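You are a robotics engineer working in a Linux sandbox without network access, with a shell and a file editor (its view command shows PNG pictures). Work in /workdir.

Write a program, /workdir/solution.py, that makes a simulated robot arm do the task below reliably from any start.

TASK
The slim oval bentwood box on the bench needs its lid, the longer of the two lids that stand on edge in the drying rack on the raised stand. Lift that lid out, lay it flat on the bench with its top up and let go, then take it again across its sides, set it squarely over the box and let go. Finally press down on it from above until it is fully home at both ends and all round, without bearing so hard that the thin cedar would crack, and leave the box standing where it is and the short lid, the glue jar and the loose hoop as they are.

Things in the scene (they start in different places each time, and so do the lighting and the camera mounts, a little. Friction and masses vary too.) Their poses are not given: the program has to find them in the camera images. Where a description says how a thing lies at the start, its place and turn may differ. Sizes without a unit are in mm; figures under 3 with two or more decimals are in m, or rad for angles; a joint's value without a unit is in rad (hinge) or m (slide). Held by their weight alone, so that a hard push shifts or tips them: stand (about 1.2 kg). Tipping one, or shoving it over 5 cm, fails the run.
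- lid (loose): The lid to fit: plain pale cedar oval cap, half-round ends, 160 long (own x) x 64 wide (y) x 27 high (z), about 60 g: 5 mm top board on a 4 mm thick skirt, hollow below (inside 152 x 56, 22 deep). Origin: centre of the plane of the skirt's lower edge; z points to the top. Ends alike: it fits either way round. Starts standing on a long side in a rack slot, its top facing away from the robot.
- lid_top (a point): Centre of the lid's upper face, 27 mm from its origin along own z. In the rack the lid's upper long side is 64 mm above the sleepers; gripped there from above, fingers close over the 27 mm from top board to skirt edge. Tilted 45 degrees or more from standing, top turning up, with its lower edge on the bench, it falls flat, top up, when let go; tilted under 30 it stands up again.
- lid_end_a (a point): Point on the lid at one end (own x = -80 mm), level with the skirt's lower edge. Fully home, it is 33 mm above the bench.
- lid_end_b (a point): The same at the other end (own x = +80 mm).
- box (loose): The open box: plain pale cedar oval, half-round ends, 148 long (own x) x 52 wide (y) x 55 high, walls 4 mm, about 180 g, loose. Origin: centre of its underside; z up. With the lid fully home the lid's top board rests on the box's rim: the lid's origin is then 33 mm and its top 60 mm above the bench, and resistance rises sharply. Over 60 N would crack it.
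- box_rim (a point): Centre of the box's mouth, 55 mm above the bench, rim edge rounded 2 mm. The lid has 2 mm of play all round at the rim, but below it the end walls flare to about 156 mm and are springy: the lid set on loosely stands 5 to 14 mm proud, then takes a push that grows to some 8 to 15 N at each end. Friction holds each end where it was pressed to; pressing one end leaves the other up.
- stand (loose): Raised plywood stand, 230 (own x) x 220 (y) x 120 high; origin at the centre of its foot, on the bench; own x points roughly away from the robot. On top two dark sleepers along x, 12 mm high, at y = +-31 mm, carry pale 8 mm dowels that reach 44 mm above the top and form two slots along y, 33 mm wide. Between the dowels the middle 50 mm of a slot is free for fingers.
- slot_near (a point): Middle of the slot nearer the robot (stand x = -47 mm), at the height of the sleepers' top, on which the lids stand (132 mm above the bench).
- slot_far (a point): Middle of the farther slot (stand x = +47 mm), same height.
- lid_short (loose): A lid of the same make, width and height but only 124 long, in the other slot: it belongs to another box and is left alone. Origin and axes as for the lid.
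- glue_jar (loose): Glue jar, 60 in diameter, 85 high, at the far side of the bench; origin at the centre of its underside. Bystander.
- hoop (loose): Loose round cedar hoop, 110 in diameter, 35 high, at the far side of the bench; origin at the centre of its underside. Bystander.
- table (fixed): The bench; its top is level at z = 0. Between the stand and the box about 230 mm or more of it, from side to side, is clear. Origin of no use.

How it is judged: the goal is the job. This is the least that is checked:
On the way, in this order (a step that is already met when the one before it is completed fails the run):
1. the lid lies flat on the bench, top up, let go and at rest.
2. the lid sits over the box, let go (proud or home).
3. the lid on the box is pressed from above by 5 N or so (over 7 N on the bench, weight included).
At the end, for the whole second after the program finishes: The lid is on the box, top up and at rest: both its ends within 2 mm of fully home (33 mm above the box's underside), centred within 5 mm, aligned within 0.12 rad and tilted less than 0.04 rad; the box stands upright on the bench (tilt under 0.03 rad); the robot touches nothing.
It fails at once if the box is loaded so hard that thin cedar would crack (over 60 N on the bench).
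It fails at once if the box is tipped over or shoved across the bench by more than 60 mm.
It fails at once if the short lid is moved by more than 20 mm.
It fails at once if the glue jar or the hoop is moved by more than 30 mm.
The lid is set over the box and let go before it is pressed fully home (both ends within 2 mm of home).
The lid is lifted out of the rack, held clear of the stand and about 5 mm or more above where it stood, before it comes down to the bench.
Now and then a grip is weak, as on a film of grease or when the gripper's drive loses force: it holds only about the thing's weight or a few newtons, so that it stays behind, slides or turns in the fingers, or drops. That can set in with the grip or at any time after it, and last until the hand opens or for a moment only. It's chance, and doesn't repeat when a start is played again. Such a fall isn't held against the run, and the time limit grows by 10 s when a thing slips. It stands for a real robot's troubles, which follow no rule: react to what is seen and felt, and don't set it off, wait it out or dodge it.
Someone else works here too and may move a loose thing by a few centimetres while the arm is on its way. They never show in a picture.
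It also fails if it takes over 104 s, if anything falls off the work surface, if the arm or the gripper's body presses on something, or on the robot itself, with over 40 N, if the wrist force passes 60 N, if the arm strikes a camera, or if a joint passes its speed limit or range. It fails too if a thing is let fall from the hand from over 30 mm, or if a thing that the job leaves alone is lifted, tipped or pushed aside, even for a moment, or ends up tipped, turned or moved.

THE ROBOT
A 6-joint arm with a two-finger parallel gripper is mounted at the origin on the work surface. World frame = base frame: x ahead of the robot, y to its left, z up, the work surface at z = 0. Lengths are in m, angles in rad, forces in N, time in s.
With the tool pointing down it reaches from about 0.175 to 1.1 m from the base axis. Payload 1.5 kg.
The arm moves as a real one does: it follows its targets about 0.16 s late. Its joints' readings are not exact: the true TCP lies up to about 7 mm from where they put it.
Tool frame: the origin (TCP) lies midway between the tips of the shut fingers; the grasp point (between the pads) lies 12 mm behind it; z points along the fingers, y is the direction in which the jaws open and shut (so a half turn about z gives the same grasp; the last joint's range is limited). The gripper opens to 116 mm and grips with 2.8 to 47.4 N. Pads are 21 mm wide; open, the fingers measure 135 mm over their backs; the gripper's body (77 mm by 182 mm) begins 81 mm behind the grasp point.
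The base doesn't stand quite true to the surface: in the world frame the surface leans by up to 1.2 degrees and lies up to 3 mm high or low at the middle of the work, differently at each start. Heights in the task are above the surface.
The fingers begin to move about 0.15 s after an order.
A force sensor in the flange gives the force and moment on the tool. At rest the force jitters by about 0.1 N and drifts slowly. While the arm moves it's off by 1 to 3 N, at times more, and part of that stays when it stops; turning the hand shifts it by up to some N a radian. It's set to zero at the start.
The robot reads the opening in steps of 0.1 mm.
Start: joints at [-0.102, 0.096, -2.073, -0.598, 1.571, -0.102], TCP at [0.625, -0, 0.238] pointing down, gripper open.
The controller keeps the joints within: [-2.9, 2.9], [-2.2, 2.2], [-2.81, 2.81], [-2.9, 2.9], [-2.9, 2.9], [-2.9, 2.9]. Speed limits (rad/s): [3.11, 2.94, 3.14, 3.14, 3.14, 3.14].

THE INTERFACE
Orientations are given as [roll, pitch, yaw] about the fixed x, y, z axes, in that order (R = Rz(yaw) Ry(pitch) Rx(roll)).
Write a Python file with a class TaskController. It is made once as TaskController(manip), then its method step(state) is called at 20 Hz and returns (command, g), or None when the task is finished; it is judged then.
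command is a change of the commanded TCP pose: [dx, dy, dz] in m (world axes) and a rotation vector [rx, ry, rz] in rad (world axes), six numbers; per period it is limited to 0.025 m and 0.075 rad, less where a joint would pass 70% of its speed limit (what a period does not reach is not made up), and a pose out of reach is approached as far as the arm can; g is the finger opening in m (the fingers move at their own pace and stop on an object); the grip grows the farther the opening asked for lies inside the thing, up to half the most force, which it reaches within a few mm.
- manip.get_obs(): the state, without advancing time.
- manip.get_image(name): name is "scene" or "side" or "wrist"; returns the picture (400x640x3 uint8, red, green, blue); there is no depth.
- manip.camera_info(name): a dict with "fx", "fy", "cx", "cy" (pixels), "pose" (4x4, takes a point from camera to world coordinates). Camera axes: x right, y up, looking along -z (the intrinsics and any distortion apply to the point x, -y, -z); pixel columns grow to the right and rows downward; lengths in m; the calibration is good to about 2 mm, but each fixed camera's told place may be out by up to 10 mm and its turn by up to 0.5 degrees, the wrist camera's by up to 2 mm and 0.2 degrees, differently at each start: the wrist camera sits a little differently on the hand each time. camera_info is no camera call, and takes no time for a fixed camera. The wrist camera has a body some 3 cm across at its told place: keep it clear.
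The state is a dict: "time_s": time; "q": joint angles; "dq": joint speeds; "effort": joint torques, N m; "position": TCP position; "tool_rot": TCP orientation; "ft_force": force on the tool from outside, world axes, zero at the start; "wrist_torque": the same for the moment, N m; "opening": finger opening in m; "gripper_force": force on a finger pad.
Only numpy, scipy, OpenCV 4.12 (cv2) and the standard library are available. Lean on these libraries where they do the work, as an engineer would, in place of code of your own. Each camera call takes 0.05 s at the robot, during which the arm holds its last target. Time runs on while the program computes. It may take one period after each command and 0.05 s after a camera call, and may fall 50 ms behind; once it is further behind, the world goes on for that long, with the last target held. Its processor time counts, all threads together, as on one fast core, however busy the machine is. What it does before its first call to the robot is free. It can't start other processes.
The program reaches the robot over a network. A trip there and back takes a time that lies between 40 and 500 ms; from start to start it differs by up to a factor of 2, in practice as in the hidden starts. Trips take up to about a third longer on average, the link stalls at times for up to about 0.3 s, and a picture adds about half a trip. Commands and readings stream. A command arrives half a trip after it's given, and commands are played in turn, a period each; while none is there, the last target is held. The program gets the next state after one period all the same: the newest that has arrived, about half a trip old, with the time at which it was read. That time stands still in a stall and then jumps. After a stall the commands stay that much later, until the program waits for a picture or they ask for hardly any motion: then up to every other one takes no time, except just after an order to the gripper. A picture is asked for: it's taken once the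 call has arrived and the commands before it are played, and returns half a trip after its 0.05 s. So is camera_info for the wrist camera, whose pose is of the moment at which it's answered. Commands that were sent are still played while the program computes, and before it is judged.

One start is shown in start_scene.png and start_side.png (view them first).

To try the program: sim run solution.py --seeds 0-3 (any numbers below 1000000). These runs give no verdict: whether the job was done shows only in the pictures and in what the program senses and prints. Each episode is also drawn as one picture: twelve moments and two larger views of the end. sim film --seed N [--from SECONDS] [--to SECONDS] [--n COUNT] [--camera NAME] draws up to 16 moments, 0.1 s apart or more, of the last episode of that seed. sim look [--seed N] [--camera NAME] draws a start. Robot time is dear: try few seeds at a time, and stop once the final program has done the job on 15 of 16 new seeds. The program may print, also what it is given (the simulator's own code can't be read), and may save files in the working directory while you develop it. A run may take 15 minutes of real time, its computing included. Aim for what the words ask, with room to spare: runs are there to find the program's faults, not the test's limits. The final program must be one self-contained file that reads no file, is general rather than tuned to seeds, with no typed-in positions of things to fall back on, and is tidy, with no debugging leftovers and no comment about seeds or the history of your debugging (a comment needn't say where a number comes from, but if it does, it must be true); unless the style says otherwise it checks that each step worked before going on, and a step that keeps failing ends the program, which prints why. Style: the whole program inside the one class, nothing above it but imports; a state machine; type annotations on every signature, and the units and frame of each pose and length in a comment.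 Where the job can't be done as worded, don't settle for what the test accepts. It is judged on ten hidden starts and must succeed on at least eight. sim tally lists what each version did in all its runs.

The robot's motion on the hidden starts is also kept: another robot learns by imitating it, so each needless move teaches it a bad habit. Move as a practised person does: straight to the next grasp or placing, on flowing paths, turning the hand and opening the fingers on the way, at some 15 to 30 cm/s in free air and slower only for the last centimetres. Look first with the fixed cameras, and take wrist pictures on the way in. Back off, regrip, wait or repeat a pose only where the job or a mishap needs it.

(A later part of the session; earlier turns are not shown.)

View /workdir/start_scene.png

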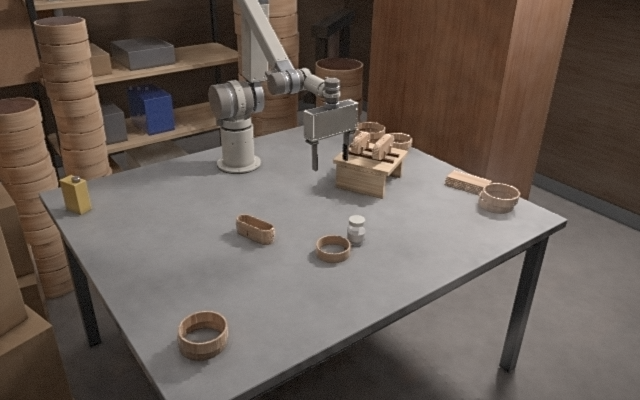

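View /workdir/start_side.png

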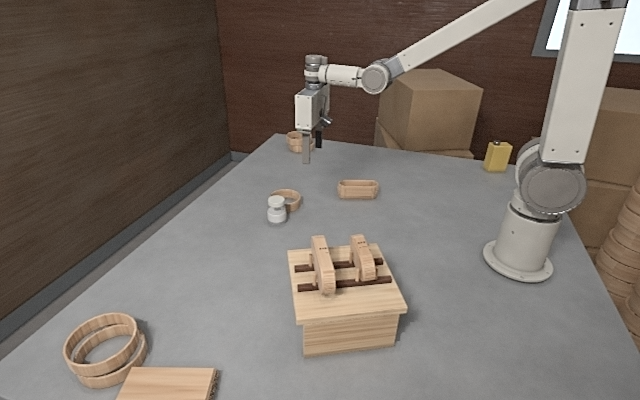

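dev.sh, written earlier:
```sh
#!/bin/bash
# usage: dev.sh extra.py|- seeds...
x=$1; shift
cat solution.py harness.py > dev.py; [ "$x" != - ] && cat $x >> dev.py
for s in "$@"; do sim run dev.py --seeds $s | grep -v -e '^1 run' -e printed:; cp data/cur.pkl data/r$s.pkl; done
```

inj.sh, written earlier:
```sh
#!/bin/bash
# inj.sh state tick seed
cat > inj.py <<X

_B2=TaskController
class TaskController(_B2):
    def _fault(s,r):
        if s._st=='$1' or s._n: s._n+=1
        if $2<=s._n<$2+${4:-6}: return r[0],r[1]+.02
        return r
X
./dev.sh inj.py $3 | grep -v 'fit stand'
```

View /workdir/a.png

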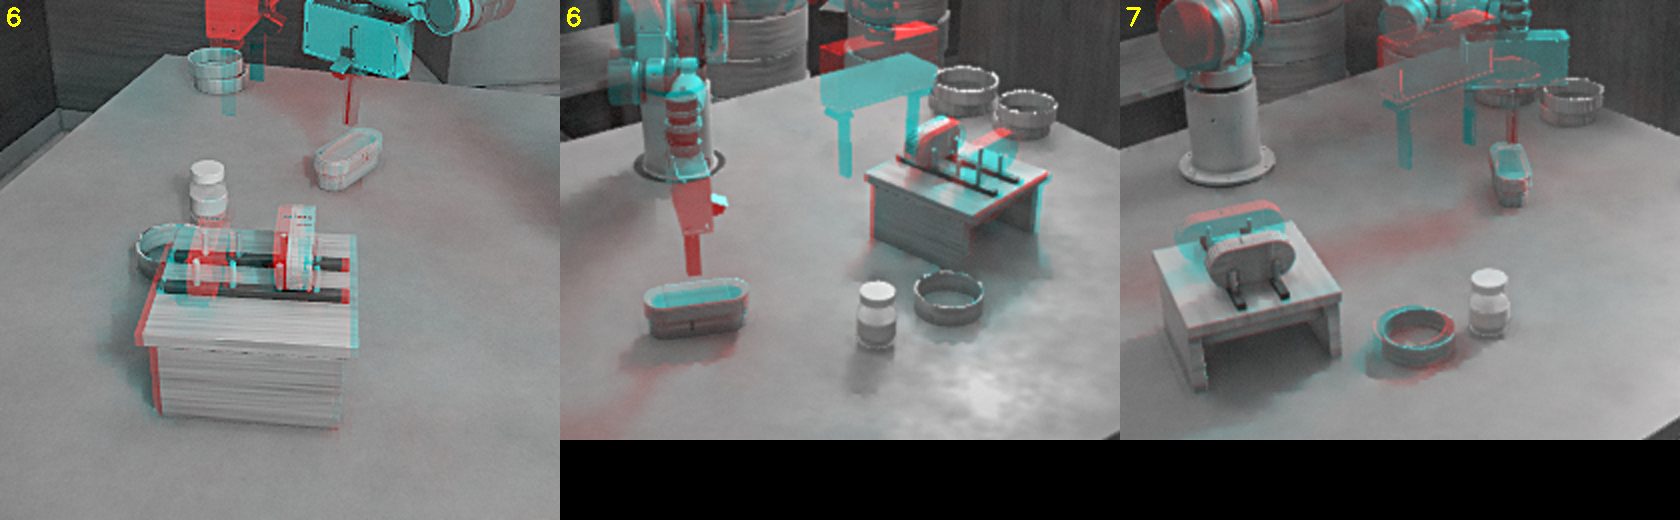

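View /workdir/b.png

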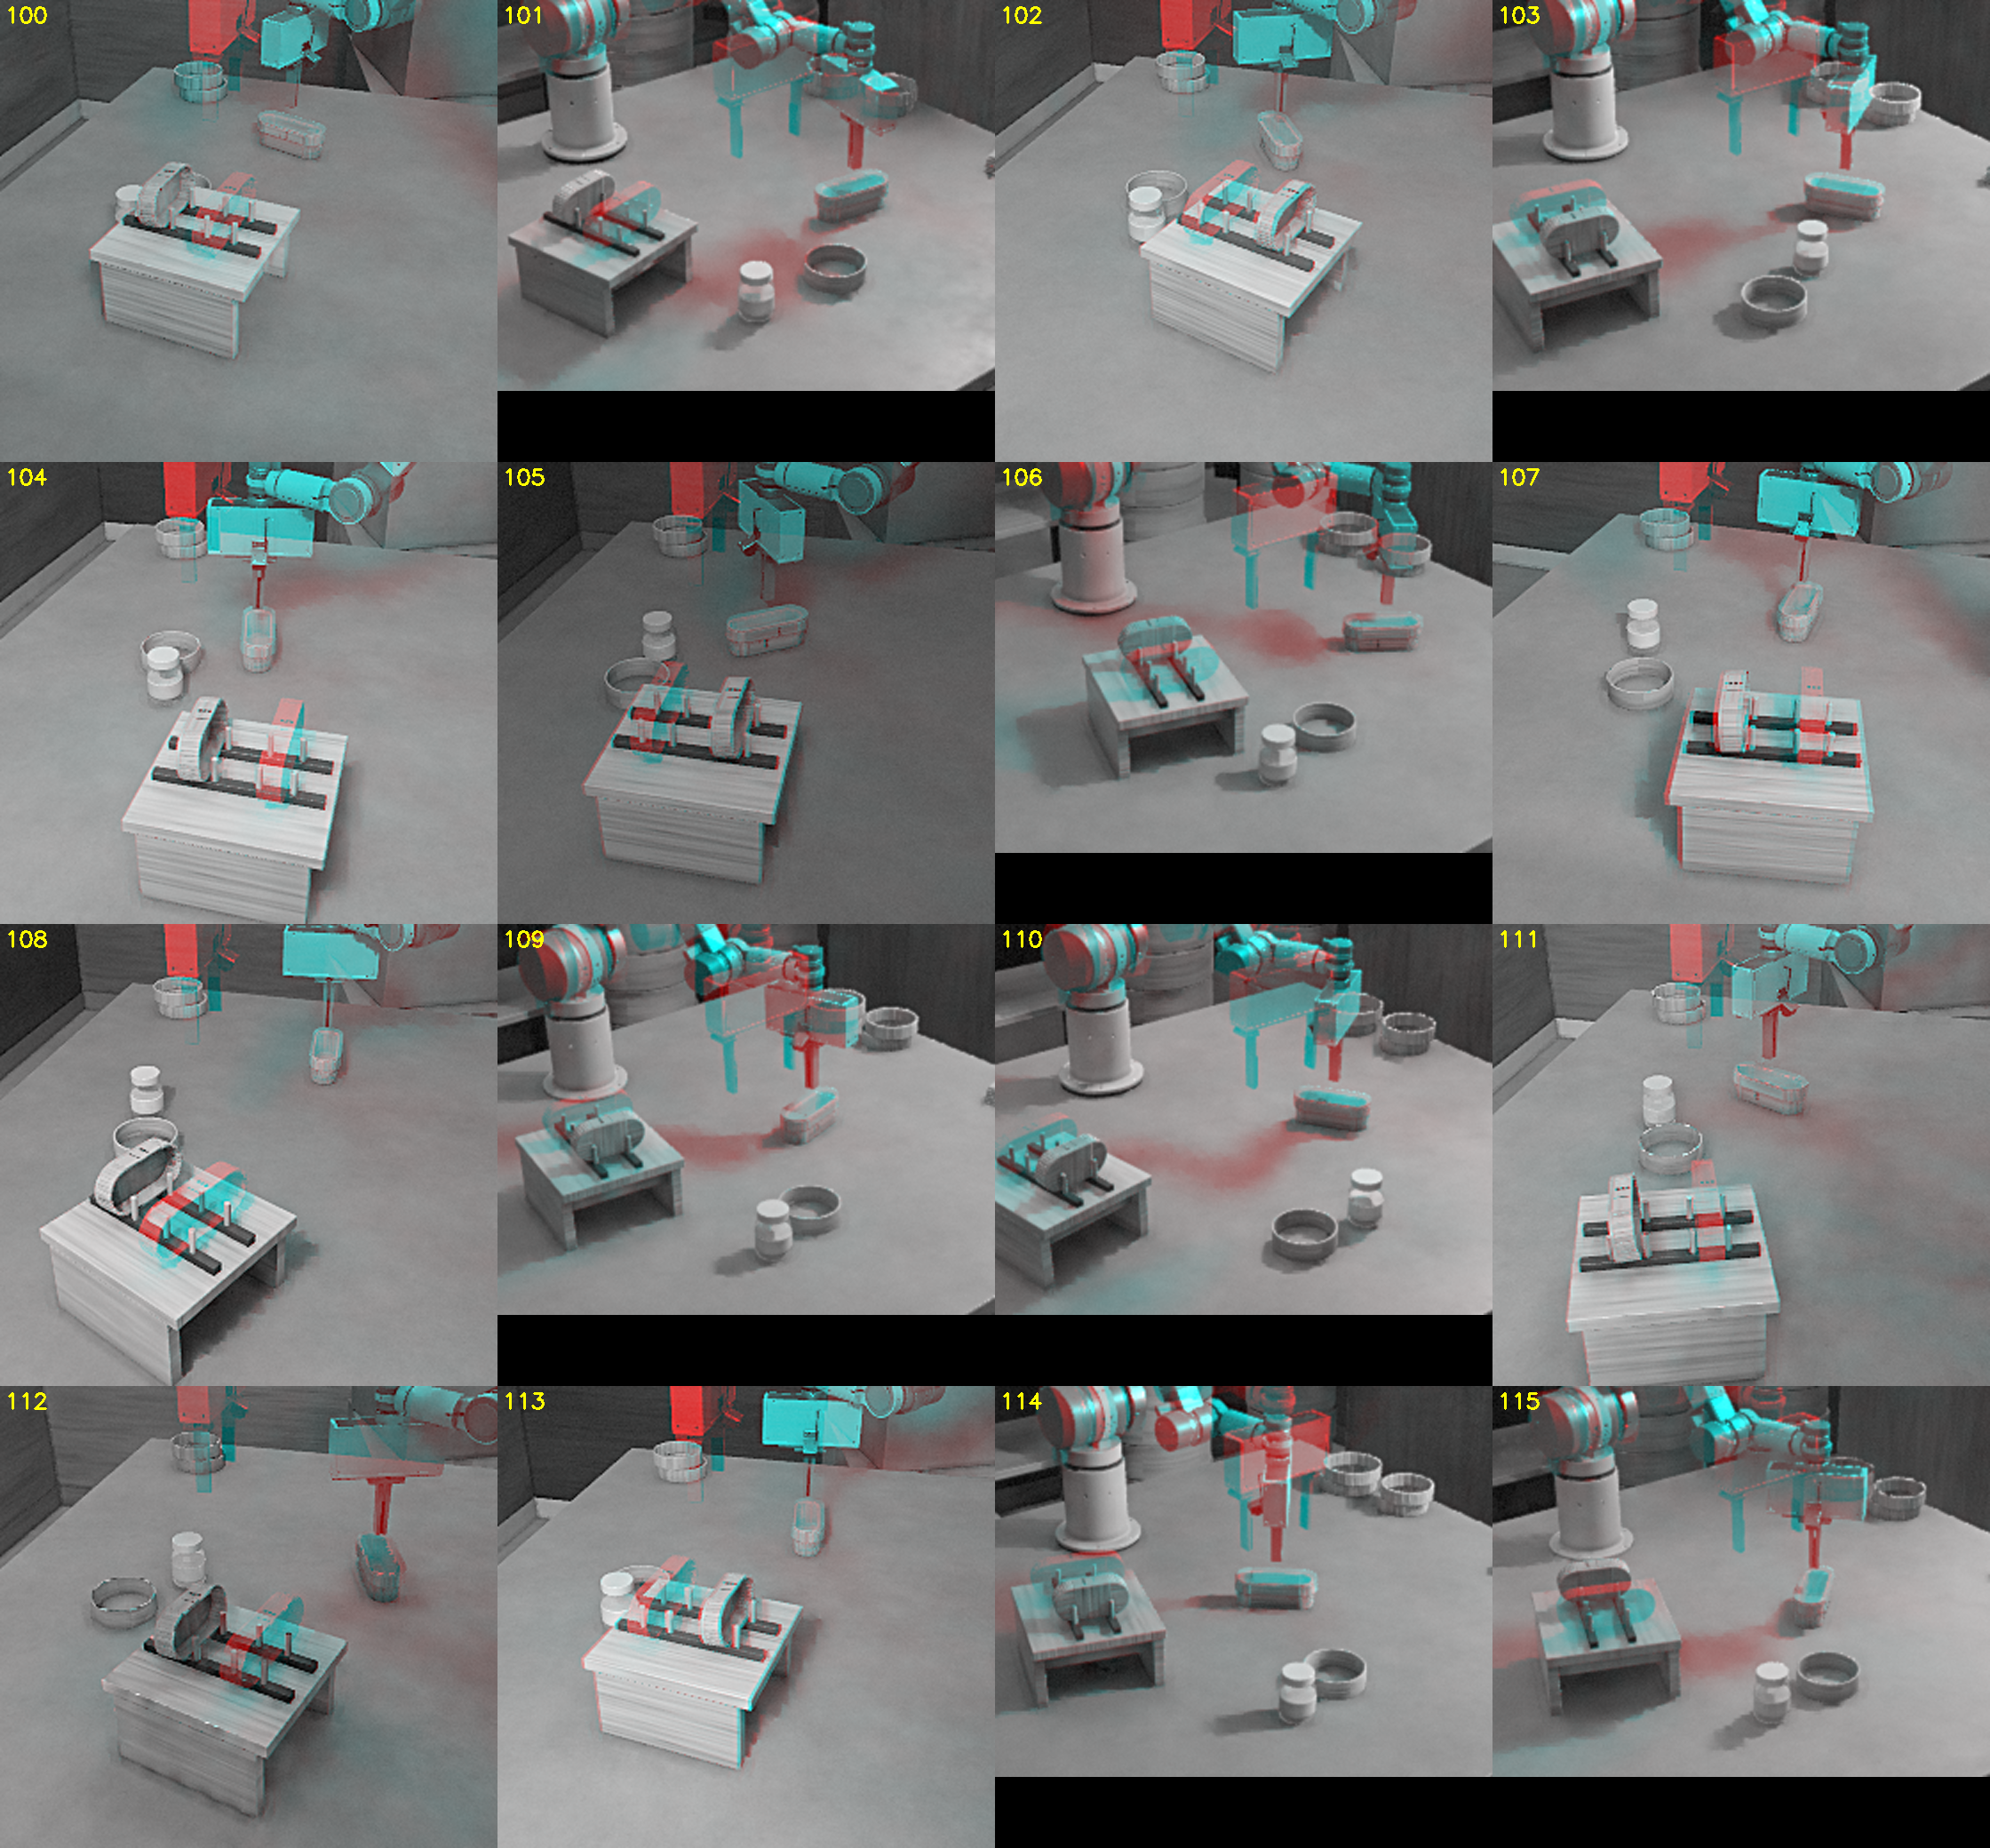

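```bash
cd /workdir && cat solution.py
```

```bash
cd /workdir && cat harness.py lg.py dev.sh inj.sh df.py; sim tally | tail -20
```

```text
from collections import Counter, deque
from dataclasses import dataclass
from enum import Enum, auto
from typing import Any, Callable, Generator, Optional, Sequence

import cv2
import numpy as np
from scipy import ndimage
from scipy.optimize import least_squares
from scipy.spatial.transform import Rotation


class TaskController:
    """Takes the long lid from the rack, lays it flat, sets it on the box and presses it home.

    Lengths are in m, angles in rad, forces in N and times in s. Unless a comment names
    another frame, everything is in the world (base) frame as the joint readings give it.
    A *pose* is a 4x4 matrix from a thing's own frame to the world frame.
    A *stance* is a TCP target [x, y, z, yaw, pitch, tilt]: the hand points down, is turned by
    yaw about world z, then pitched about its jaw axis, then tilted about its own x axis.
    A *shape* is a list of convex parts, each an (n, 3) array of corners in the thing's own frame.
    Each state is a generator that yields one stance per period and returns the next state.
    """

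    class State(Enum):
        SURVEY = auto()
        TAKE_FROM_RACK = auto()
        LAY_FLAT = auto()
        TAKE_BY_SIDES = auto()
        SET_ON_BOX = auto()
        CHECK_SEAT = auto()
        PRESS = auto()
        CHECK_HOME = auto()
        FIND_LID = auto()
        TAKE_FROM_BENCH = auto()
        TURN_OVER = auto()
        DONE = auto()

    class Failure(Exception):
        """The job cannot go on; the message says why."""

    @dataclass
    class View:
        """One picture with its camera."""
        to_camera: np.ndarray  # 4x4, world frame to camera frame, m
        focal: np.ndarray      # (fx, -fy), pixels
        centre: np.ndarray     # (cx, cy), pixels
        colour: np.ndarray     # smoothed red, green, blue
        wood: np.ndarray       # 1 on wood, 0 on the grey bench
        warmth: np.ndarray     # excess of red over the bench's colour; steepest at a wood edge
        free: np.ndarray       # 1 where the hand does not hide the scene

    Shape = list[np.ndarray]
    Motion = Generator[np.ndarray, None, Any]
    Step = Generator[np.ndarray, None, State]

    # Things, in their own frames, m.
    LID_LENGTH, LID_WIDTH, LID_HEIGHT = 0.160, 0.064, 0.027
    BOX_HEIGHT = 0.055
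    HOME = 0.033           # lid origin above the box's underside when fully home
    SLOT_X = 0.047         # slot centres lie at stand x = +-SLOT_X
    SLEEPER_TOP = 0.132    # above the stand's foot

    # Grasps and heights, m, and the tilt for laying down, rad.
    EDGE_DEPTH = 0.020     # TCP below the upper side of the standing lid
    SIDE_HEIGHT = 0.008    # TCP above the skirt's lower edge of the flat lid
    LOOK_ABOVE = 0.035     # TCP above the lid's top for a wrist picture
    CARRY = 0.105          # lid origin above the bench on the way to the box: clears the jar
    BESIDE = 0.120         # sideways offset from which the box shows past the held lid
    OVERVIEW = 0.27        # TCP height from which the wrist camera sees the whole stand
    LAY_TILT = 0.80        # enough to fall flat; more brings the wrist down to the bench

    # Finger openings, m.
    EDGE_OPENING, SIDE_OPENING = 0.062, 0.1

    # Motion: period in s, speeds in m/s and rad/s.
    PERIOD = 0.05
    FAST, NEAR = 0.26, 0.08
    TURN_RATES = (1.3, 0.7, 0.7)  # yaw, pitch, tilt
    WRIST_RANGE = 2.55     # largest hand yaw from the direction of the arm, rad

    # Pressing.
    PRESS_FORCE = 31.0     # N, enough for both ends at once
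    STIFFNESS = 12e3       # allowed for between the arm and the seated lid, N/m

    HOLLOW = 0.15          # edge strength (log brightness) above which a lid's face is its open side
    ATTEMPTS = 5

    def __init__(self, manip: Any) -> None:
        self.manip = manip
        self.obs: dict[str, Any] = {}
        self.fresh = True                  # whether the last reading is newer than the one before
        self.stance = np.zeros(6)          # last commanded stance
        self.target = np.eye(4)            # tool pose that the robot has been given so far
        self.opening = 0.116               # commanded finger opening, m
        self.wrist_info: dict[str, Any] = {}
        self.mount = np.eye(4)             # wrist camera frame to tool frame, m
        self.stand = np.eye(4)             # poses of the things as last seen
        self.box = np.eye(4)
        self.hoop = np.eye(4)
        self.lid = np.eye(4)
        self.spot = np.eye(4)              # where the lid's lower edge meets the bench; x points outward
        self.in_hand = np.zeros(3)         # origin of the lid held by its sides, tool frame, m
        self.facing = 0.0                  # heading of the standing lid's top, rad
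        self.press_at = 0.0                # where to press next, along the lid's own x, m
        self.touched_rim = False           # whether the last try at setting the lid on met the rim
        self.slot: Optional[float] = None  # stand x of the long lid's slot, m
        self.left_rack = False             # whether the lid is known to be out of the rack
        self.visits: Counter = Counter()
        self.machine = self.run()

        # Shapes, each in the thing's own frame, m; the racked lids are of the mean length.
        top = self.block((-0.115, 0.115), (-0.11, 0.11), (0.105, 0.12))
        legs = [self.block((-0.1, 0.1), (side * 0.085, side * 0.1), (0.0, 0.105)) for side in (-1, 1)]
        apron = self.block((-0.09, 0.09), (-0.085, 0.085), (0.085, 0.105))
        on_edge = self.oval(0.142, self.LID_WIDTH, (-0.0135, 0.0135))[:, [2, 0, 1]]
        racked = [on_edge + (side * self.SLOT_X, 0.0, 0.164) for side in (-1, 1)]
        self.plate_shape = [top]
        self.stand_shape = [top, apron, *legs, *racked]
        # The box as its silhouette shows it: foot, flare and rounded rim.
        self.box_shape = [np.vstack([self.oval(0.1465, 0.051, (0.0,)), self.oval(0.156, 0.05, (0.033,)),
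                                     self.oval(0.1476, 0.0524, (0.053,)), self.oval(0.1464, 0.0512, (0.0544,))])]
        self.hoop_shape = [self.oval(0.11, 0.11, (0.0, 0.035))]
        self.lid_shape = [self.oval(self.LID_LENGTH, self.LID_WIDTH, (0.0, self.LID_HEIGHT))]
        # The lid on a long side: origin under its middle, x along its length, its faces toward +-y.
        self.standing_shape = [self.lid_shape[0][:, [0, 2, 1]] + (0.0, -self.LID_HEIGHT / 2, self.LID_WIDTH / 2)]

    def step(self, state: dict[str, Any]) -> Optional[tuple[np.ndarray, float]]:
        """Runs the state machine for one period."""
        if not self.obs:
            self.stance = self.upright(state["position"], state["tool_rot"][2])
            self.target = self.tool_pose(self.stance)
        self.fresh = state["time_s"] > self.obs.get("time_s", -1.0)
        self.obs = state
        stance = next(self.machine, None)
        if stance is None:
            return None
        target = self.tool_pose(stance)
        command = self.difference(target, self.target)
        self.stance, self.target = stance.copy(), target
        return command, self.opening

    def run(self) -> Motion:
        """The state machine: each state is handled by the method of the same name."""
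        state = self.State.SURVEY
        try:
            while state is not self.State.DONE:
                self.visits[state] += 1
                if self.visits[state] > self.ATTEMPTS:
                    raise self.Failure(f"it did not work in {self.ATTEMPTS} attempts")
                state = yield from getattr(self, state.name.lower())()
        except self.Failure as failure:
            print(f"Stopped in {state.name}: {failure}")

    # ---------------------------------------------------------------- states

    def survey(self) -> Step:
        """Finds the stand, the box and the hoop with the fixed cameras."""
        views = [self.fixed_view(name) for name in ("scene", "side")]
        grid = self.grid(np.array([0.6, 0.0, 0.0]), (0.35, 0.5), 0.01)  # the whole work area, world frame, m
        loose = (0.02, 0.02, 1e-4, 1e-4, 1e-4, 0.2)                     # free only in x, y (m) and yaw (rad)
        stand, stand_score = self.search(views, self.stand_shape, grid, np.radians(np.arange(-72, 73, 12)), 2.0)
        box, box_score = self.search(views, self.box_shape, grid, np.radians(np.arange(0, 180, 15)), 2.0,
                                     [(stand, 0.25)])
        if min(stand_score, box_score) < 0.2:
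            print("The stand or the box does not show in the fixed cameras.")
            yield from self.hold(4)
            return self.State.SURVEY
        self.hoop, _ = self.search(views, self.hoop_shape, grid, [0.0], 2.0, [(stand, 0.16), (box, 0.09)])
        self.stand, _ = self.fit(views, self.stand_shape, stand, loose, (6, 4))
        self.box, _ = self.fit(views, self.box_shape, box, loose, (6, 4))
        if not self.wrist_info:
            self.wrist_info = self.manip.camera_info("wrist")
            self.mount = np.linalg.inv(self.read_pose()) @ self.wrist_info["pose"]
        # The box often shows under the hand as well, and there much more exactly.
        view = self.wrist_picture()
        box, quality = self.locate(view, self.box_shape, self.box, 0.04, 0.3)
        if quality > 0.9 and self.seen_share(view, self.box_shape, box) > 0.5:
            self.box = box
        self.spot = self.choose_spot()
        return self.State.TAKE_FROM_RACK

    def take_from_rack(self) -> Step:
        """Looks down on the rack and grips the longer lid from above."""
        self.opening = 0.116
        yield from self.move([(self.upright([*self.stand[:2, 3], self.OVERVIEW], self.rack_yaw()), self.FAST)])
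        view = yield from self.wrist_view()
        stand, quality = self.locate(view, self.plate_shape, self.stand, 0.06, 0.2, lean=0.01)
        if quality < 0.6:
            print("The stand does not show clearly under the hand.")
            return self.State.SURVEY
        self.stand = stand
        self.spot = self.choose_spot()
        if self.slot is None:
            # Only the long lid reaches this far along its slot.
            near, far = (self.slot_contrast(view, side * self.SLOT_X, 0.070) for side in (-1, 1))
            if max(near, far) < 1.6 * min(near, far):
                print("The long lid cannot be told from the short one.")
                return self.State.TAKE_FROM_RACK
            self.slot = self.SLOT_X if far > near else -self.SLOT_X
        elif self.slot_contrast(view, self.slot, 0.0) < 0.14 or self.visits[self.State.TAKE_FROM_RACK] > 3:
            print("The lid is not to be had from its slot.")
            self.left_rack = True
            return self.State.FIND_LID
        self.facing = self.yaw(stand)
        grasp = self.standing_grasp(stand @ self.pose([self.slot, 0.0, self.SLEEPER_TOP]))
        if not (yield from self.take(grasp, self.EDGE_OPENING, self.LID_HEIGHT)):
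            return self.State.TAKE_FROM_RACK
        return self.State.LAY_FLAT

    def lay_flat(self) -> Step:
        """Carries the standing lid to the clear spot, tilts it onto its lower edge and lets it settle top up."""
        start, outward = self.stance.copy(), self.spot[:3, 0]
        side = np.sign(np.sin(start[3] - self.facing))
        sin, cos = np.sin(self.LAY_TILT), np.cos(self.LAY_TILT)
        width, half = self.LID_WIDTH - self.EDGE_DEPTH, self.LID_HEIGHT / 2
        height = width * cos + half * sin   # TCP above the lid's lower edge
        touch = self.spot[:3, 3] + outward * (half * cos - width * sin)
        touch[2] = self.bench_height() + height
        down = np.array([*touch, self.yaw(self.spot) + side * np.pi / 2, 0.0, -side * self.LAY_TILT])
        clear = self.raised(start, 0.08)    # the lid passes over the dowels and the short lid
        over = clear + np.array([0.65, 0.65, 0.0, 0.65, 0.0, 0.6]) * (down - clear)
        high = self.raised(down, min(0.15, clear[2] - down[2] - 0.03)) * (1.0, 1.0, 1.0, 1.0, 1.0, 0.87)
        held = yield from self.move(
            [(self.raised(start, 0.035), 0.12), (clear, self.FAST), (over, self.FAST), (high, self.FAST),
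             (self.raised(down, 0.035), 0.22), (self.raised(down, 0.006), self.NEAR)], self.holding)
        if not held:
            print("The lid slipped on the way to the bench.")
            return self.State.FIND_LID
        yield from self.hold(3)
        self.left_rack = True
        felt = yield from self.lower(down[2] - 0.012, 0.015, 2.5)
        yield from self.let_go(self.EDGE_OPENING)
        self.lid = self.pose(self.spot[:3, 3] - outward * self.LID_WIDTH / 2, down[3])
        self.lid[2, 3] = self.bench_height() if felt is None else felt - height
        back = self.stance.copy()
        back[:3] -= 0.035 * self.tool_pose(back)[:3, 2]
        back[5] *= 0.8
        yield from self.move([(back, self.NEAR), (self.above_lid(), self.FAST)], opening=(12, self.SIDE_OPENING))
        return self.State.TAKE_BY_SIDES

    def take_by_sides(self) -> Step:
        """Checks how the flat lid lies and grips it across its sides."""
        view = yield from self.wrist_view()
        lid, quality = self.locate(view, self.lid_shape, self.lid, 0.06, 0.5)
        if quality < 0.65:
            print("The lid does not lie flat where it was left.")
            return self.State.FIND_LID
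        self.lid = lid
        hollow = self.hollow_contrast(view, self.top_face(lid)) > self.HOLLOW
        grasp, opening = self.plan_grasp(self.flat_grasp(), self.LID_WIDTH, self.SIDE_OPENING)
        self.in_hand = self.apply(np.linalg.inv(self.tool_pose(grasp)), lid[:3, 3])
        if not (yield from self.take(grasp, opening, self.LID_WIDTH)):
            return self.State.TAKE_BY_SIDES
        if hollow:
            print("The lid lies upside down.")
            return self.State.TURN_OVER
        return self.State.SET_ON_BOX

    def set_on_box(self) -> Step:
        """Brings the lid beside the box, sights both in one picture, sets the lid on and lets go."""
        # Of the box's two long sides, take the one toward the hand and, in doubt, toward the robot.
        aside = self.box[:3, 1] * np.sign(self.box[:2, 1] @ (0.8 * self.stance[:2] - self.box[:2, 3]))
        place = self.box[:3, 3] + self.BESIDE * aside
        place[2] = self.bench_height() + self.CARRY + self.SIDE_HEIGHT
        look = self.upright(place, self.nearest_yaw(self.yaw(self.box), place))
        lifted = self.raised(self.stance, max(look[2] - self.stance[2] - 0.02, 0.01))
        if not (yield from self.move([(lifted, 0.2), (look, self.FAST)], self.holding)):
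            print("The lid slipped on the way to the box.")
            if np.linalg.norm(self.obs["position"][:2] - self.lid[:2, 3]) > 0.03:
                return self.State.FIND_LID
            self.opening = self.SIDE_OPENING
            yield from self.move([(self.above_lid(), 0.15)])
            return self.State.TAKE_BY_SIDES
        view = yield from self.wrist_view(exact=True)
        hand = self.read_pose()
< truncated lines 277-724 >
..."
        hulls = []
        for part in shape:
            pixels = self.project(view, self.apply(pose, part))
            order = cv2.convexHull(pixels.astype(np.float32), returnPoints=False)[:, 0]
            order = np.r_[order, order[0]]
            sides = np.diff(pixels[order], axis=0)
            lengths = np.linalg.norm(sides, axis=1) + 1e-9
            hulls.append((part[order], pixels[order[:-1]], sides[:, ::-1] * (1, -1) / lengths[:, None], lengths))
        spacing = sum(hull[3].sum() for hull in hulls) / count
        points, normals = [], []
        for corners, _, outward, lengths in hulls:
            run = np.r_[0.0, np.cumsum(lengths)]
            along = np.arange(spacing / 2, run[-1], spacing)
            points.append(np.column_stack([np.interp(along, run, axis) for axis in corners.T]))
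            normals.append(outward[np.searchsorted(run, along) - 1])
        points, normals = np.vstack(points), np.vstack(normals)
        beyond = self.project(view, self.apply(pose, points)) + 1.5 * normals
        outer = np.all([(beyond @ outward.T - (starts * outward).sum(axis=1)).max(axis=1) > 0
                        for _, starts, outward, _ in hulls], axis=0)
        return points[outer], normals[outer]

    def search(self, views: Sequence[View], shape: Shape, grid: np.ndarray, yaws: Sequence[float], slack: float,
               taken: Sequence[tuple[np.ndarray, float]] = ()) -> tuple[np.ndarray, float]:
        """The upright pose on the grid whose silhouette best parts wood from bench, and its score (0 to 1).

        slack is the misfit allowed, in pixels; taken lists (pose, radius in m) of places to leave out.
        """
        possible = np.ones(grid.shape[:2], bool)
        for view in views:
            woody = cv2.dilate(view.wood * view.free, np.ones((int(6 * slack) + 1,) * 2))
            possible &= self.sample(woody, self.project(view, grid + shape[0].mean(axis=0))) > 0.5
        for pose, radius in taken:
            possible &= np.linalg.norm(grid[..., :2] - pose[:2, 3], axis=-1) > radius
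        labels, count = ndimage.label(possible)
        scores = np.zeros((len(views), len(yaws), *possible.shape), np.float32)
        for label in range(1, count + 1):
            patch = labels == label
            places = grid[patch]
            for j, yaw in enumerate(yaws):
                pose = self.pose(places.mean(axis=0), yaw)
                for i, view in enumerate(views):
                    points, normals = self.outline(view, shape, pose, 20 + 20 * len(shape))
                    pixels = self.project(view, places[:, None] + points @ pose[:3, :3].T)
                    contrast = (self.sample(view.wood, pixels - slack * normals)
                                - self.sample(view.wood, pixels + slack * normals))
                    scores[i, j][patch] = (contrast * self.sample(view.free, pixels)).mean(axis=1)
        # Each camera may be out by a couple of grid steps.
        joint = (5 * ndimage.maximum_filter(scores, (1, 1, 5, 5)) + scores).mean(axis=0) / 6
        j, row, column = np.unravel_index(joint.argmax(), joint.shape)
        return self.pose(grid[row, column], yaws[j]), float(joint.max())

    def find_edges(self, view: View, pixels: np.ndarray, normals: np.ndarray,
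                   reach: float) -> tuple[np.ndarray, np.ndarray]:
        """Distance in pixels along each normal to the wood's edge, and whether one lies within reach."""
        steps = np.arange(-reach - 3, reach + 3.01, 0.5)
        lines = pixels[:, None] + steps[:, None] * normals[:, None]
        wood, warmth, free = (self.sample(image, lines) for image in (view.wood, view.warmth, view.free))
        border = (wood[:, :-12] + wood[:, 2:-10] - wood[:, 10:-2] - wood[:, 12:] > 1.0) & (free[:, 6:-6] > 0.5)
        slope, steps = warmth[:, 5:-7] - warmth[:, 7:-5], steps[6:-6]
        merit = slope * border * (1.0 - 0.3 * np.abs(steps) / reach)
        peak, rows = merit.argmax(axis=1).clip(1, len(steps) - 2), np.arange(len(pixels))
        before, at, after = (slope[rows, peak + shift] for shift in (-1, 0, 1))
        fraction = np.clip(0.5 * (before - after) / np.minimum(before - 2 * at + after, -1e-6), -1.0, 1.0)
        return steps[peak] + 0.5 * fraction, merit[rows, peak] > 0

    def fit(self, views: Sequence[View], shape: Shape, guess: np.ndarray, spread: Sequence[float],
            reaches: Sequence[float]) -> tuple[np.ndarray, float]:
        """Fits the silhouette to the wood's edges; returns the pose and the share of the outline that agrees.

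        spread is the guess's uncertainty along and about the world axes (m, rad); reaches are in pixels.
        """
        def shifted(scaled: np.ndarray) -> np.ndarray:
            change = scaled * spread
            pose = self.pose(guess[:3, 3] + change[:3])
            pose[:3, :3] = cv2.Rodrigues(change[3:])[0] @ guess[:3, :3]
            return pose

        def misses(scaled: np.ndarray) -> np.ndarray:
            pose = shifted(scaled)
            return np.concatenate([((self.project(view, self.apply(pose, points)) - edge) * normals).sum(axis=1)
                                   for view, points, normals, edge in matches])

        def residuals(scaled: np.ndarray, scale: float) -> np.ndarray:
            miss = misses(scaled)  # Cauchy loss on the edges only; the guess keeps its full pull
            return np.r_[np.sign(miss) * scale * np.sqrt(np.log1p((miss / scale) ** 2)), scaled]

        solution, visible = np.zeros(6), 0.0
        for reach in reaches:
            current, matches, visible = shifted(solution), [], 0.0
            for view in views:
                points, normals = self.outline(view, shape, current, 160 + 40 * len(shape))
                pixels = self.project(view, self.apply(current, points))
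                offsets, found = self.find_edges(view, pixels, normals, reach)
                visible += max(self.sample(view.free, pixels).sum(), found.sum(), 0.4 * len(points))
                matches.append((view, points[found], normals[found], (pixels + offsets[:, None] * normals)[found]))
            solution = least_squares(residuals, solution, args=(reach / 3,), method="lm", ftol=1e-3).x
        return shifted(solution), float((np.abs(misses(solution)) < 1.2).sum() / visible)

    def locate(self, view: View, shape: Shape, guess: np.ndarray, shift: float, turn: float,
               lean: float = 0.001) -> tuple[np.ndarray, float]:
        """Finds a thing on the bench in a wrist picture within shift (m) and turn (rad) of its guessed pose.

        It is taken to lean as the stand does, give or take lean (rad).
        """
        yaws = self.yaw(guess) + np.linspace(-turn, turn, 2 * int(turn / 0.1) + 3)
        rough, _ = self.search([view], shape, self.grid(guess[:3, 3], (shift, shift), 0.005), yaws, 6.0)
        rough[:3, :3] = self.stand[:3, :3] @ self.pose(np.zeros(3), self.yaw(rough) - self.yaw(self.stand))[:3, :3]
        return self.fit([view], shape, rough, (0.01, 0.01, 0.008, lean, lean, 0.1), (14, 6, 3))

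    def fit_loose_lid(self, view: View, guess: np.ndarray) -> tuple[np.ndarray, float]:
        """Fits a lid that may have sunk or pitched from the guessed pose; returns its pose and the agreement."""
        best = guess, 0.0
        for drop, pitch in ((0.0, 0.0), (0.012, 0.0), (0.0, 0.25), (0.0, -0.25), (0.0, 0.55), (0.0, -0.55)):
            start = guess.copy()
            start[:3, :3] = guess[:3, :3] @ Rotation.from_euler("y", pitch).as_matrix()
            start[2, 3] -= drop
            lid, quality = self.fit([view], self.lid_shape, start, (0.005, 0.005, 0.006, 0.02, 0.02, 0.03), (20, 8, 3))
            if quality > best[1]:
                best = lid, quality
            if quality > 0.75:
                break
        return best

    def hollow_contrast(self, view: View, face: np.ndarray) -> float:
        """Strength of the skirt's inner edge in the lid face that lies in the xy plane of the pose face."""
        rings = [self.oval(self.LID_LENGTH - 2 * inset, self.LID_WIDTH - 2 * inset, (0.0,))
                 for inset in (0.002, 0.003, 0.004, 0.005, 0.006, 0.007)]
        pixels = self.project(view, self.apply(face, np.array(rings)))
        light = np.log(self.sample(view.colour, pixels)[..., 1])
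        seen = self.sample(view.free, pixels).min(axis=0) > 0.5
        return float(np.median(np.abs(light[2:] - light[:-2]).max(axis=0)[seen])) if seen.any() else 0.0

    def seen_share(self, view: View, shape: Shape, pose: np.ndarray) -> float:
        """Share of the shape's silhouette that lies in the picture and is not hidden."""
        points, _ = self.outline(view, shape, pose, 100)
        return float(self.sample(view.free, self.project(view, self.apply(pose, points))).mean())

    def spot_lid(self, views: Sequence[View], grid: np.ndarray, slack: float) -> Optional[tuple[np.ndarray, bool]]:
        """Looks for the fallen lid on the bench; returns its pose and whether it stands on a side."""
        known = (self.stand_shape, self.stand), (self.box_shape, self.box), (self.hoop_shape, self.hoop)
        for view in views:
            for shape, pose in known:
                for part in shape:
                    self.hide(view, self.apply(pose, part))
        taken = [(self.stand, 0.1), (self.box, 0.04), (self.hoop, 0.06)]
        results = []
        for shape, lean in ((self.lid_shape, 0.005), (self.standing_shape, 0.02)):
            rough, _ = self.search(views, shape, grid, np.radians(np.arange(0, 180, 10)), slack, taken)
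            results.append(self.fit(views, shape, rough, (0.01, 0.01, 0.001, lean, lean, 0.1), (3 * slack, 5, 3)))
        standing = results[1][1] > results[0][1]
        lid, quality = results[standing]
        return (lid, standing) if quality > 0.55 else None

    def slot_contrast(self, view: View, slot: float, along: float) -> float:
        """Strength of a lid's side edges in the slot at stand x = slot, just beyond stand y = +-along (m)."""
        logs = np.log(view.colour)
        tone = np.dstack([logs[..., 1], 4 * (logs[..., 0] - logs[..., 1]), 3 * (logs[..., 1] - logs[..., 2])])
        strengths = []
        for end in (-1, 1):
            for side in (-1, 1):  # lines across one face of the lid, stand frame, m
                lines = np.array([[(slot + side * x, end * y, 0.17) for x in np.arange(0.0, 0.0211, 0.0007)]
                                  for y in along + np.arange(0.0, 0.008, 0.001)])
                pixels = self.project(view, self.apply(self.stand, lines))
                tones, free = self.sample(tone, pixels), self.sample(view.free, pixels)
                if free.mean() > 0.7:
                    jumps = np.linalg.norm(tones[:, 3:] - tones[:, :-3], axis=-1) * free[:, 3:] * free[:, :-3]
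                    strengths.append(np.median(jumps.max(axis=1)))
        return float(np.exp(np.mean(np.log(np.add(strengths or [0.0], 0.01)))))

    @staticmethod
    def project(view: View, points: np.ndarray) -> np.ndarray:
        """Pixels (column, row) of world points."""
        local = points @ view.to_camera[:3, :3].T + view.to_camera[:3, 3]
        return view.centre + view.focal * local[..., :2] / -local[..., 2:]

    @staticmethod
    def sample(image: np.ndarray, pixels: np.ndarray) -> np.ndarray:
        """Image values at an array of pixels (column, row)."""
        lookup = pixels.reshape(-1, pixels.shape[-2], 2).astype(np.float32)
        values = cv2.remap(image, lookup, None, cv2.INTER_LINEAR, borderMode=cv2.BORDER_REPLICATE)
        return values.reshape(pixels.shape[:-1] + image.shape[2:])

    # -------------------------------------------------------------- geometry

    def read_pose(self) -> np.ndarray:
        """Pose of the tool from the latest reading."""
        pose = self.pose(self.obs["position"])
        pose[:3, :3] = Rotation.from_euler("xyz", self.obs["tool_rot"]).as_matrix()
        return pose

    def tool_pose(self, stance: np.ndarray) -> np.ndarray:
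        """Pose of the tool in a stance."""
        pose = self.pose(stance[:3])
        pose[:3, :3] = Rotation.from_euler("xyz", (np.pi + stance[5], stance[4], stance[3])).as_matrix()
        return pose

    @staticmethod
    def arm_heading(place: np.ndarray) -> float:
        """Heading (rad) of the arm's plane, which runs 0.064 m beside the base axis, with the TCP at place (m)."""
        return float(np.arctan2(place[1], place[0]) - np.arcsin(min(0.064 / np.hypot(place[0], place[1]), 1.0)))

    @staticmethod
    def difference(pose: np.ndarray, base: np.ndarray) -> np.ndarray:
        """Shift (m) and rotation vector (rad), in world axes, that take base to pose."""
        return np.r_[pose[:3, 3] - base[:3, 3], Rotation.from_matrix(pose[:3, :3] @ base[:3, :3].T).as_rotvec()]

    @staticmethod
    def raised(stance: np.ndarray, height: float) -> np.ndarray:
        """The stance moved up by height, m."""
        return stance + (0.0, 0.0, height, 0.0, 0.0, 0.0)

    @staticmethod
    def upright(place: np.ndarray, yaw: float) -> np.ndarray:
        """The stance with the TCP at place (m) and the hand straight down at yaw (rad)."""
        return np.array([*place, yaw, 0.0, 0.0])

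    @staticmethod
    def pose(origin: np.ndarray, yaw: float = 0.0) -> np.ndarray:
        """The upright pose with this origin (m) and yaw (rad)."""
        cos, sin = np.cos(yaw), np.sin(yaw)
        return np.array([[cos, -sin, 0.0, origin[0]], [sin, cos, 0.0, origin[1]],
                         [0.0, 0.0, 1.0, origin[2]], [0.0, 0.0, 0.0, 1.0]])

    @staticmethod
    def yaw(pose: np.ndarray) -> float:
        """Heading of the pose's x axis, rad."""
        return float(np.arctan2(pose[1, 0], pose[0, 0]))

    @staticmethod
    def apply(pose: np.ndarray, points: np.ndarray) -> np.ndarray:
        """Points of the pose's own frame in its parent frame, m."""
        return points @ pose[:3, :3].T + pose[:3, 3]

    @staticmethod
    def grid(centre: np.ndarray, extent: tuple[float, float], spacing: float) -> np.ndarray:
        """Level grid of world points round centre; extent is its half size in x and y, m."""
        axes = [np.arange(-half, half + 1e-6, spacing) for half in extent]
        return centre + np.stack(np.meshgrid(*axes, [0.0], indexing="ij"), axis=-1)[:, :, 0]

    @staticmethod
    def block(xs: Sequence[float], ys: Sequence[float], zs: Sequence[float]) -> np.ndarray:
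        """Corners of a block with these limits, m."""
        return np.array([(x, y, z) for x in xs for y in ys for z in zs])

    @staticmethod
    def oval(length: float, width: float, heights: Sequence[float]) -> np.ndarray:
        """Points round an oval with half-round ends, long in x, at each of the heights, m."""
        angles = np.linspace(-np.pi / 2, np.pi / 2, 17)
        end = np.column_stack([(length - width) / 2 + width / 2 * np.cos(angles), width / 2 * np.sin(angles)])
        return np.array([(x, y, z) for z in heights for x, y in np.vstack([end, -end])])
```

```text

import pickle as _pk, os as _os
np.set_printoptions(precision=1,suppress=True,linewidth=200)
_Base=TaskController
class TaskController(_Base):
    def __init__(s,m):
        super().__init__(m);s._f=open('/workdir/data/cur.pkl','wb');s._n=0;s._st=''
        for st in s.State:
            n=st.name.lower()
            if hasattr(s,n): setattr(s,n,s._wrap(n,getattr(s,n)))
    def _wrap(s,n,f):
        def g():
            s._st=n;print(f"[{s.obs['time_s']:.1f}] {n}");return (yield from f())
        return g
    def _w(s,*a): _pk.dump(a,s._f);s._f.flush()
    def step(s,st):
        r=super().step(st)
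        if r is not None: r=s._fault(r)
        s._w('s',st,s.stance.copy(),s.opening,s._st);return r
    def _fault(s,r): return r
    def make_view(s,im,info,cam):
        s._w('v',im,info,cam,s.obs,s._st);return super().make_view(im,info,cam)
    def fit(s,views,shape,guess,*a):
        T,q=super().fit(views,shape,guess,*a)
        n=[k for k,v in vars(s).items() if v is shape]
        n=n[0] if n else '?'
        print('     fit',n,len(views),T[:3,3]*1e3,f'yaw {np.degrees(s.yaw(T)):.1f} tilt',np.degrees(T[2,:2]),f'q {q:.2f}')
        s._w('f',n,T,q,len(views));return T,q
    def slot_contrast(s,*a):
        r=super().slot_contrast(*a);print(f'     ends {r:.3f}');return r
    def hollow_contrast(s,*a):
        r=super().hollow_contrast(*a);print(f'     hollow {r:.3f}');return r
    def seen_share(s,*a):
        r=super().seen_share(*a);print(f'     seen {r:.2f}');return r
    def proud(s):
        r=super().proud();print('     proud',r*1e3);return r
    def push(s,*a,**k):
        r=yield from super().push(*a,**k);print(f"     push {r} home {s.box[2,3]*1e3+60:.1f} z {s.obs['position'][2]*1e3:.1f}",s.obs['ft_force']);return r
    def lower(s,floor,*a,**k):
        r=yield from super().lower(floor,*a,**k);print(f"     lower floor {floor*1e3:.1f} felt {r and round(r*1e3,1)} cmd {s.stance[2]*1e3:.1f}");return r
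import pickle,numpy as np,cv2
from mont import mont
from solution import TaskController as TC
np.set_printoptions(precision=1,suppress=True,linewidth=200)
def load(s):
    f=open(f'data/r{s}.pkl','rb');o=[]
    while 1:
        try:o.append(pickle.load(f))
        except EOFError: return o
def trace(s,a,b,k=1):
    for r in [r for r in load(s) if r[0]=='s' and a<=r[1]['time_s']<=b][::k]:
        st=r[1];print(f"{st['time_s']:.2f}",r[4][:8],r[2][:3]*1e3,(st['position']-r[2][:3])*1e3,'F',st['ft_force'],f"g {r[3]*1e3:.0f} {st['opening']*1e3:.1f} {st['gripper_force']:.1f} dq {abs(st['dq']).max():.3f}")
def pics(s,fixed=False):
    c=TC(None);o=[];V=[]
    for r in load(s):
        if r[0]=='v':
            v=c.make_view(*r[1:4]);im=r[1][:,:,::-1].copy();V.append((v,im));cv2.putText(im,f"{s} {r[5]} {r[4]['time_s']:.1f}",(5,15),0,.5,(0,255,255))
            if fixed or abs(r[2]['fx']-426)<3:o.append(im)
        if r[0]=='f' and hasattr(c,r[1]):
            for v,im in V[-r[4]:]:
                P,N=c.outline(v,getattr(c,r[1]),r[2],70)
                for u in c.project(v,c.apply(r[2],P)): cv2.circle(im,tuple(np.round(u).astype(int)),1,(0,255,0) if r[3]>.6 else (0,0,255),-1)
    return o
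def curve(s,name,k=4):
    L=[r for r in load(s) if r[0]=='s' and r[4]==name];print(s,name,' '.join(f"{r[1]['position'][2]*1e3:.1f}/{r[1]['ft_force'][2]:.0f}" for r in L[::k]))
#!/bin/bash
# usage: dev.sh extra.py|- seeds...
x=$1; shift
cat solution.py harness.py > dev.py; [ "$x" != - ] && cat $x >> dev.py
for s in "$@"; do sim run dev.py --seeds $s | grep -v -e '^1 run' -e printed:; cp data/cur.pkl data/r$s.pkl; done
#!/bin/bash
# inj.sh state tick seed
cat > inj.py <<X

_B2=TaskController
class TaskController(_B2):
    def _fault(s,r):
        if s._st=='$1' or s._n: s._n+=1
        if $2<=s._n<$2+${4:-6}: return r[0],r[1]+.02
        return r
X
./dev.sh inj.py $3 | grep -v "fit stand_"
import subprocess,cv2,numpy as np,sys
from mont import mont
o=[]
for s,cam in [(6,'side'),(6,'scene'),(7,'scene')]+[(k,'side' if k in(100,102,104,105,107,108,111,112,113) else 'scene') for k in range(100,116)]:
    p=subprocess.run(f'sim film --seed {s} --n 2 --camera {cam}',shell=True,capture_output=True,text=True).stdout.split()[-1]
    im=cv2.imread(p);w=im.shape[1]//2;a,b=[cv2.cvtColor(x,6) for x in(im[:,:w],im[:,w:])]
    d=np.dstack([b,b,a]);d=d[130:390,170:450] if cam=='side' else d[110:330,150:430];d=cv2.resize(d,(560,520 if cam=='side' else 440),interpolation=cv2.INTER_CUBIC);d=np.pad(d,((0,520-len(d)),(0,0),(0,0)));cv2.putText(d,str(s),(5,25),0,.8,(0,255,255),2);o.append(d)
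mont(o[:3],3,'a.png');mont(o[3:],4,'b.png')
versions 1-15: 41 runs
version 16, dev.py: 1 runs, on seeds 7; peak wrist force 4 N, highest fall 41 mm, largest shift of a thing to be left alone 4 mm
version 17, dev.py: 1 runs, on seeds 10; peak wrist force 4 N, highest fall 72 mm, largest shift of a thing to be left alone 3 mm
version 18, dev.py: 1 runs, on seeds 10; peak wrist force 36 N, highest fall 64 mm, largest shift of a thing to be left alone 3 mm
version 19, dev.py: 1 runs, on seeds 6; peak wrist force 37 N, highest fall 25 mm, largest shift of a thing to be left alone 16 mm
version 20, dev.py: 1 runs, on seeds 7; peak wrist force 37 N, highest fall 55 mm, largest shift of a thing to be left alone 16 mm
version 21, dev.py: 1 runs, on seeds 11; peak wrist force 30 N, highest fall 4 mm, largest shift of a thing to be left alone 6 mm
version 22, dev.py: 1 runs, on seeds 4; peak wrist force 36 N, highest fall 123 mm, largest shift of a thing to be left alone 2 mm
version 23, dev.py: 1 runs, on seeds 10; peak wrist force 36 N, highest fall 83 mm, largest shift of a thing to be left alone 3 mm
version 24, dev.py: 1 runs, on seeds 12; peak wrist force 56 N, highest fall 4 mm, largest shift of a thing to be left alone 46 mm
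version 25, dev.py: 1 runs, on seeds 12; peak wrist force 37 N, highest fall 4 mm, largest shift of a thing to be left alone 3 mm
version 26, dev.py: 1 runs, on seeds 1; peak wrist force 34 N, highest fall 2 mm, largest shift of a thing to be left alone 4 mm
version 27, solution.py as it stands: 16 runs, on seeds 100-115; peak wrist force 38 N, highest fall 80 mm, largest shift of a thing to be left alone 7 mm
```

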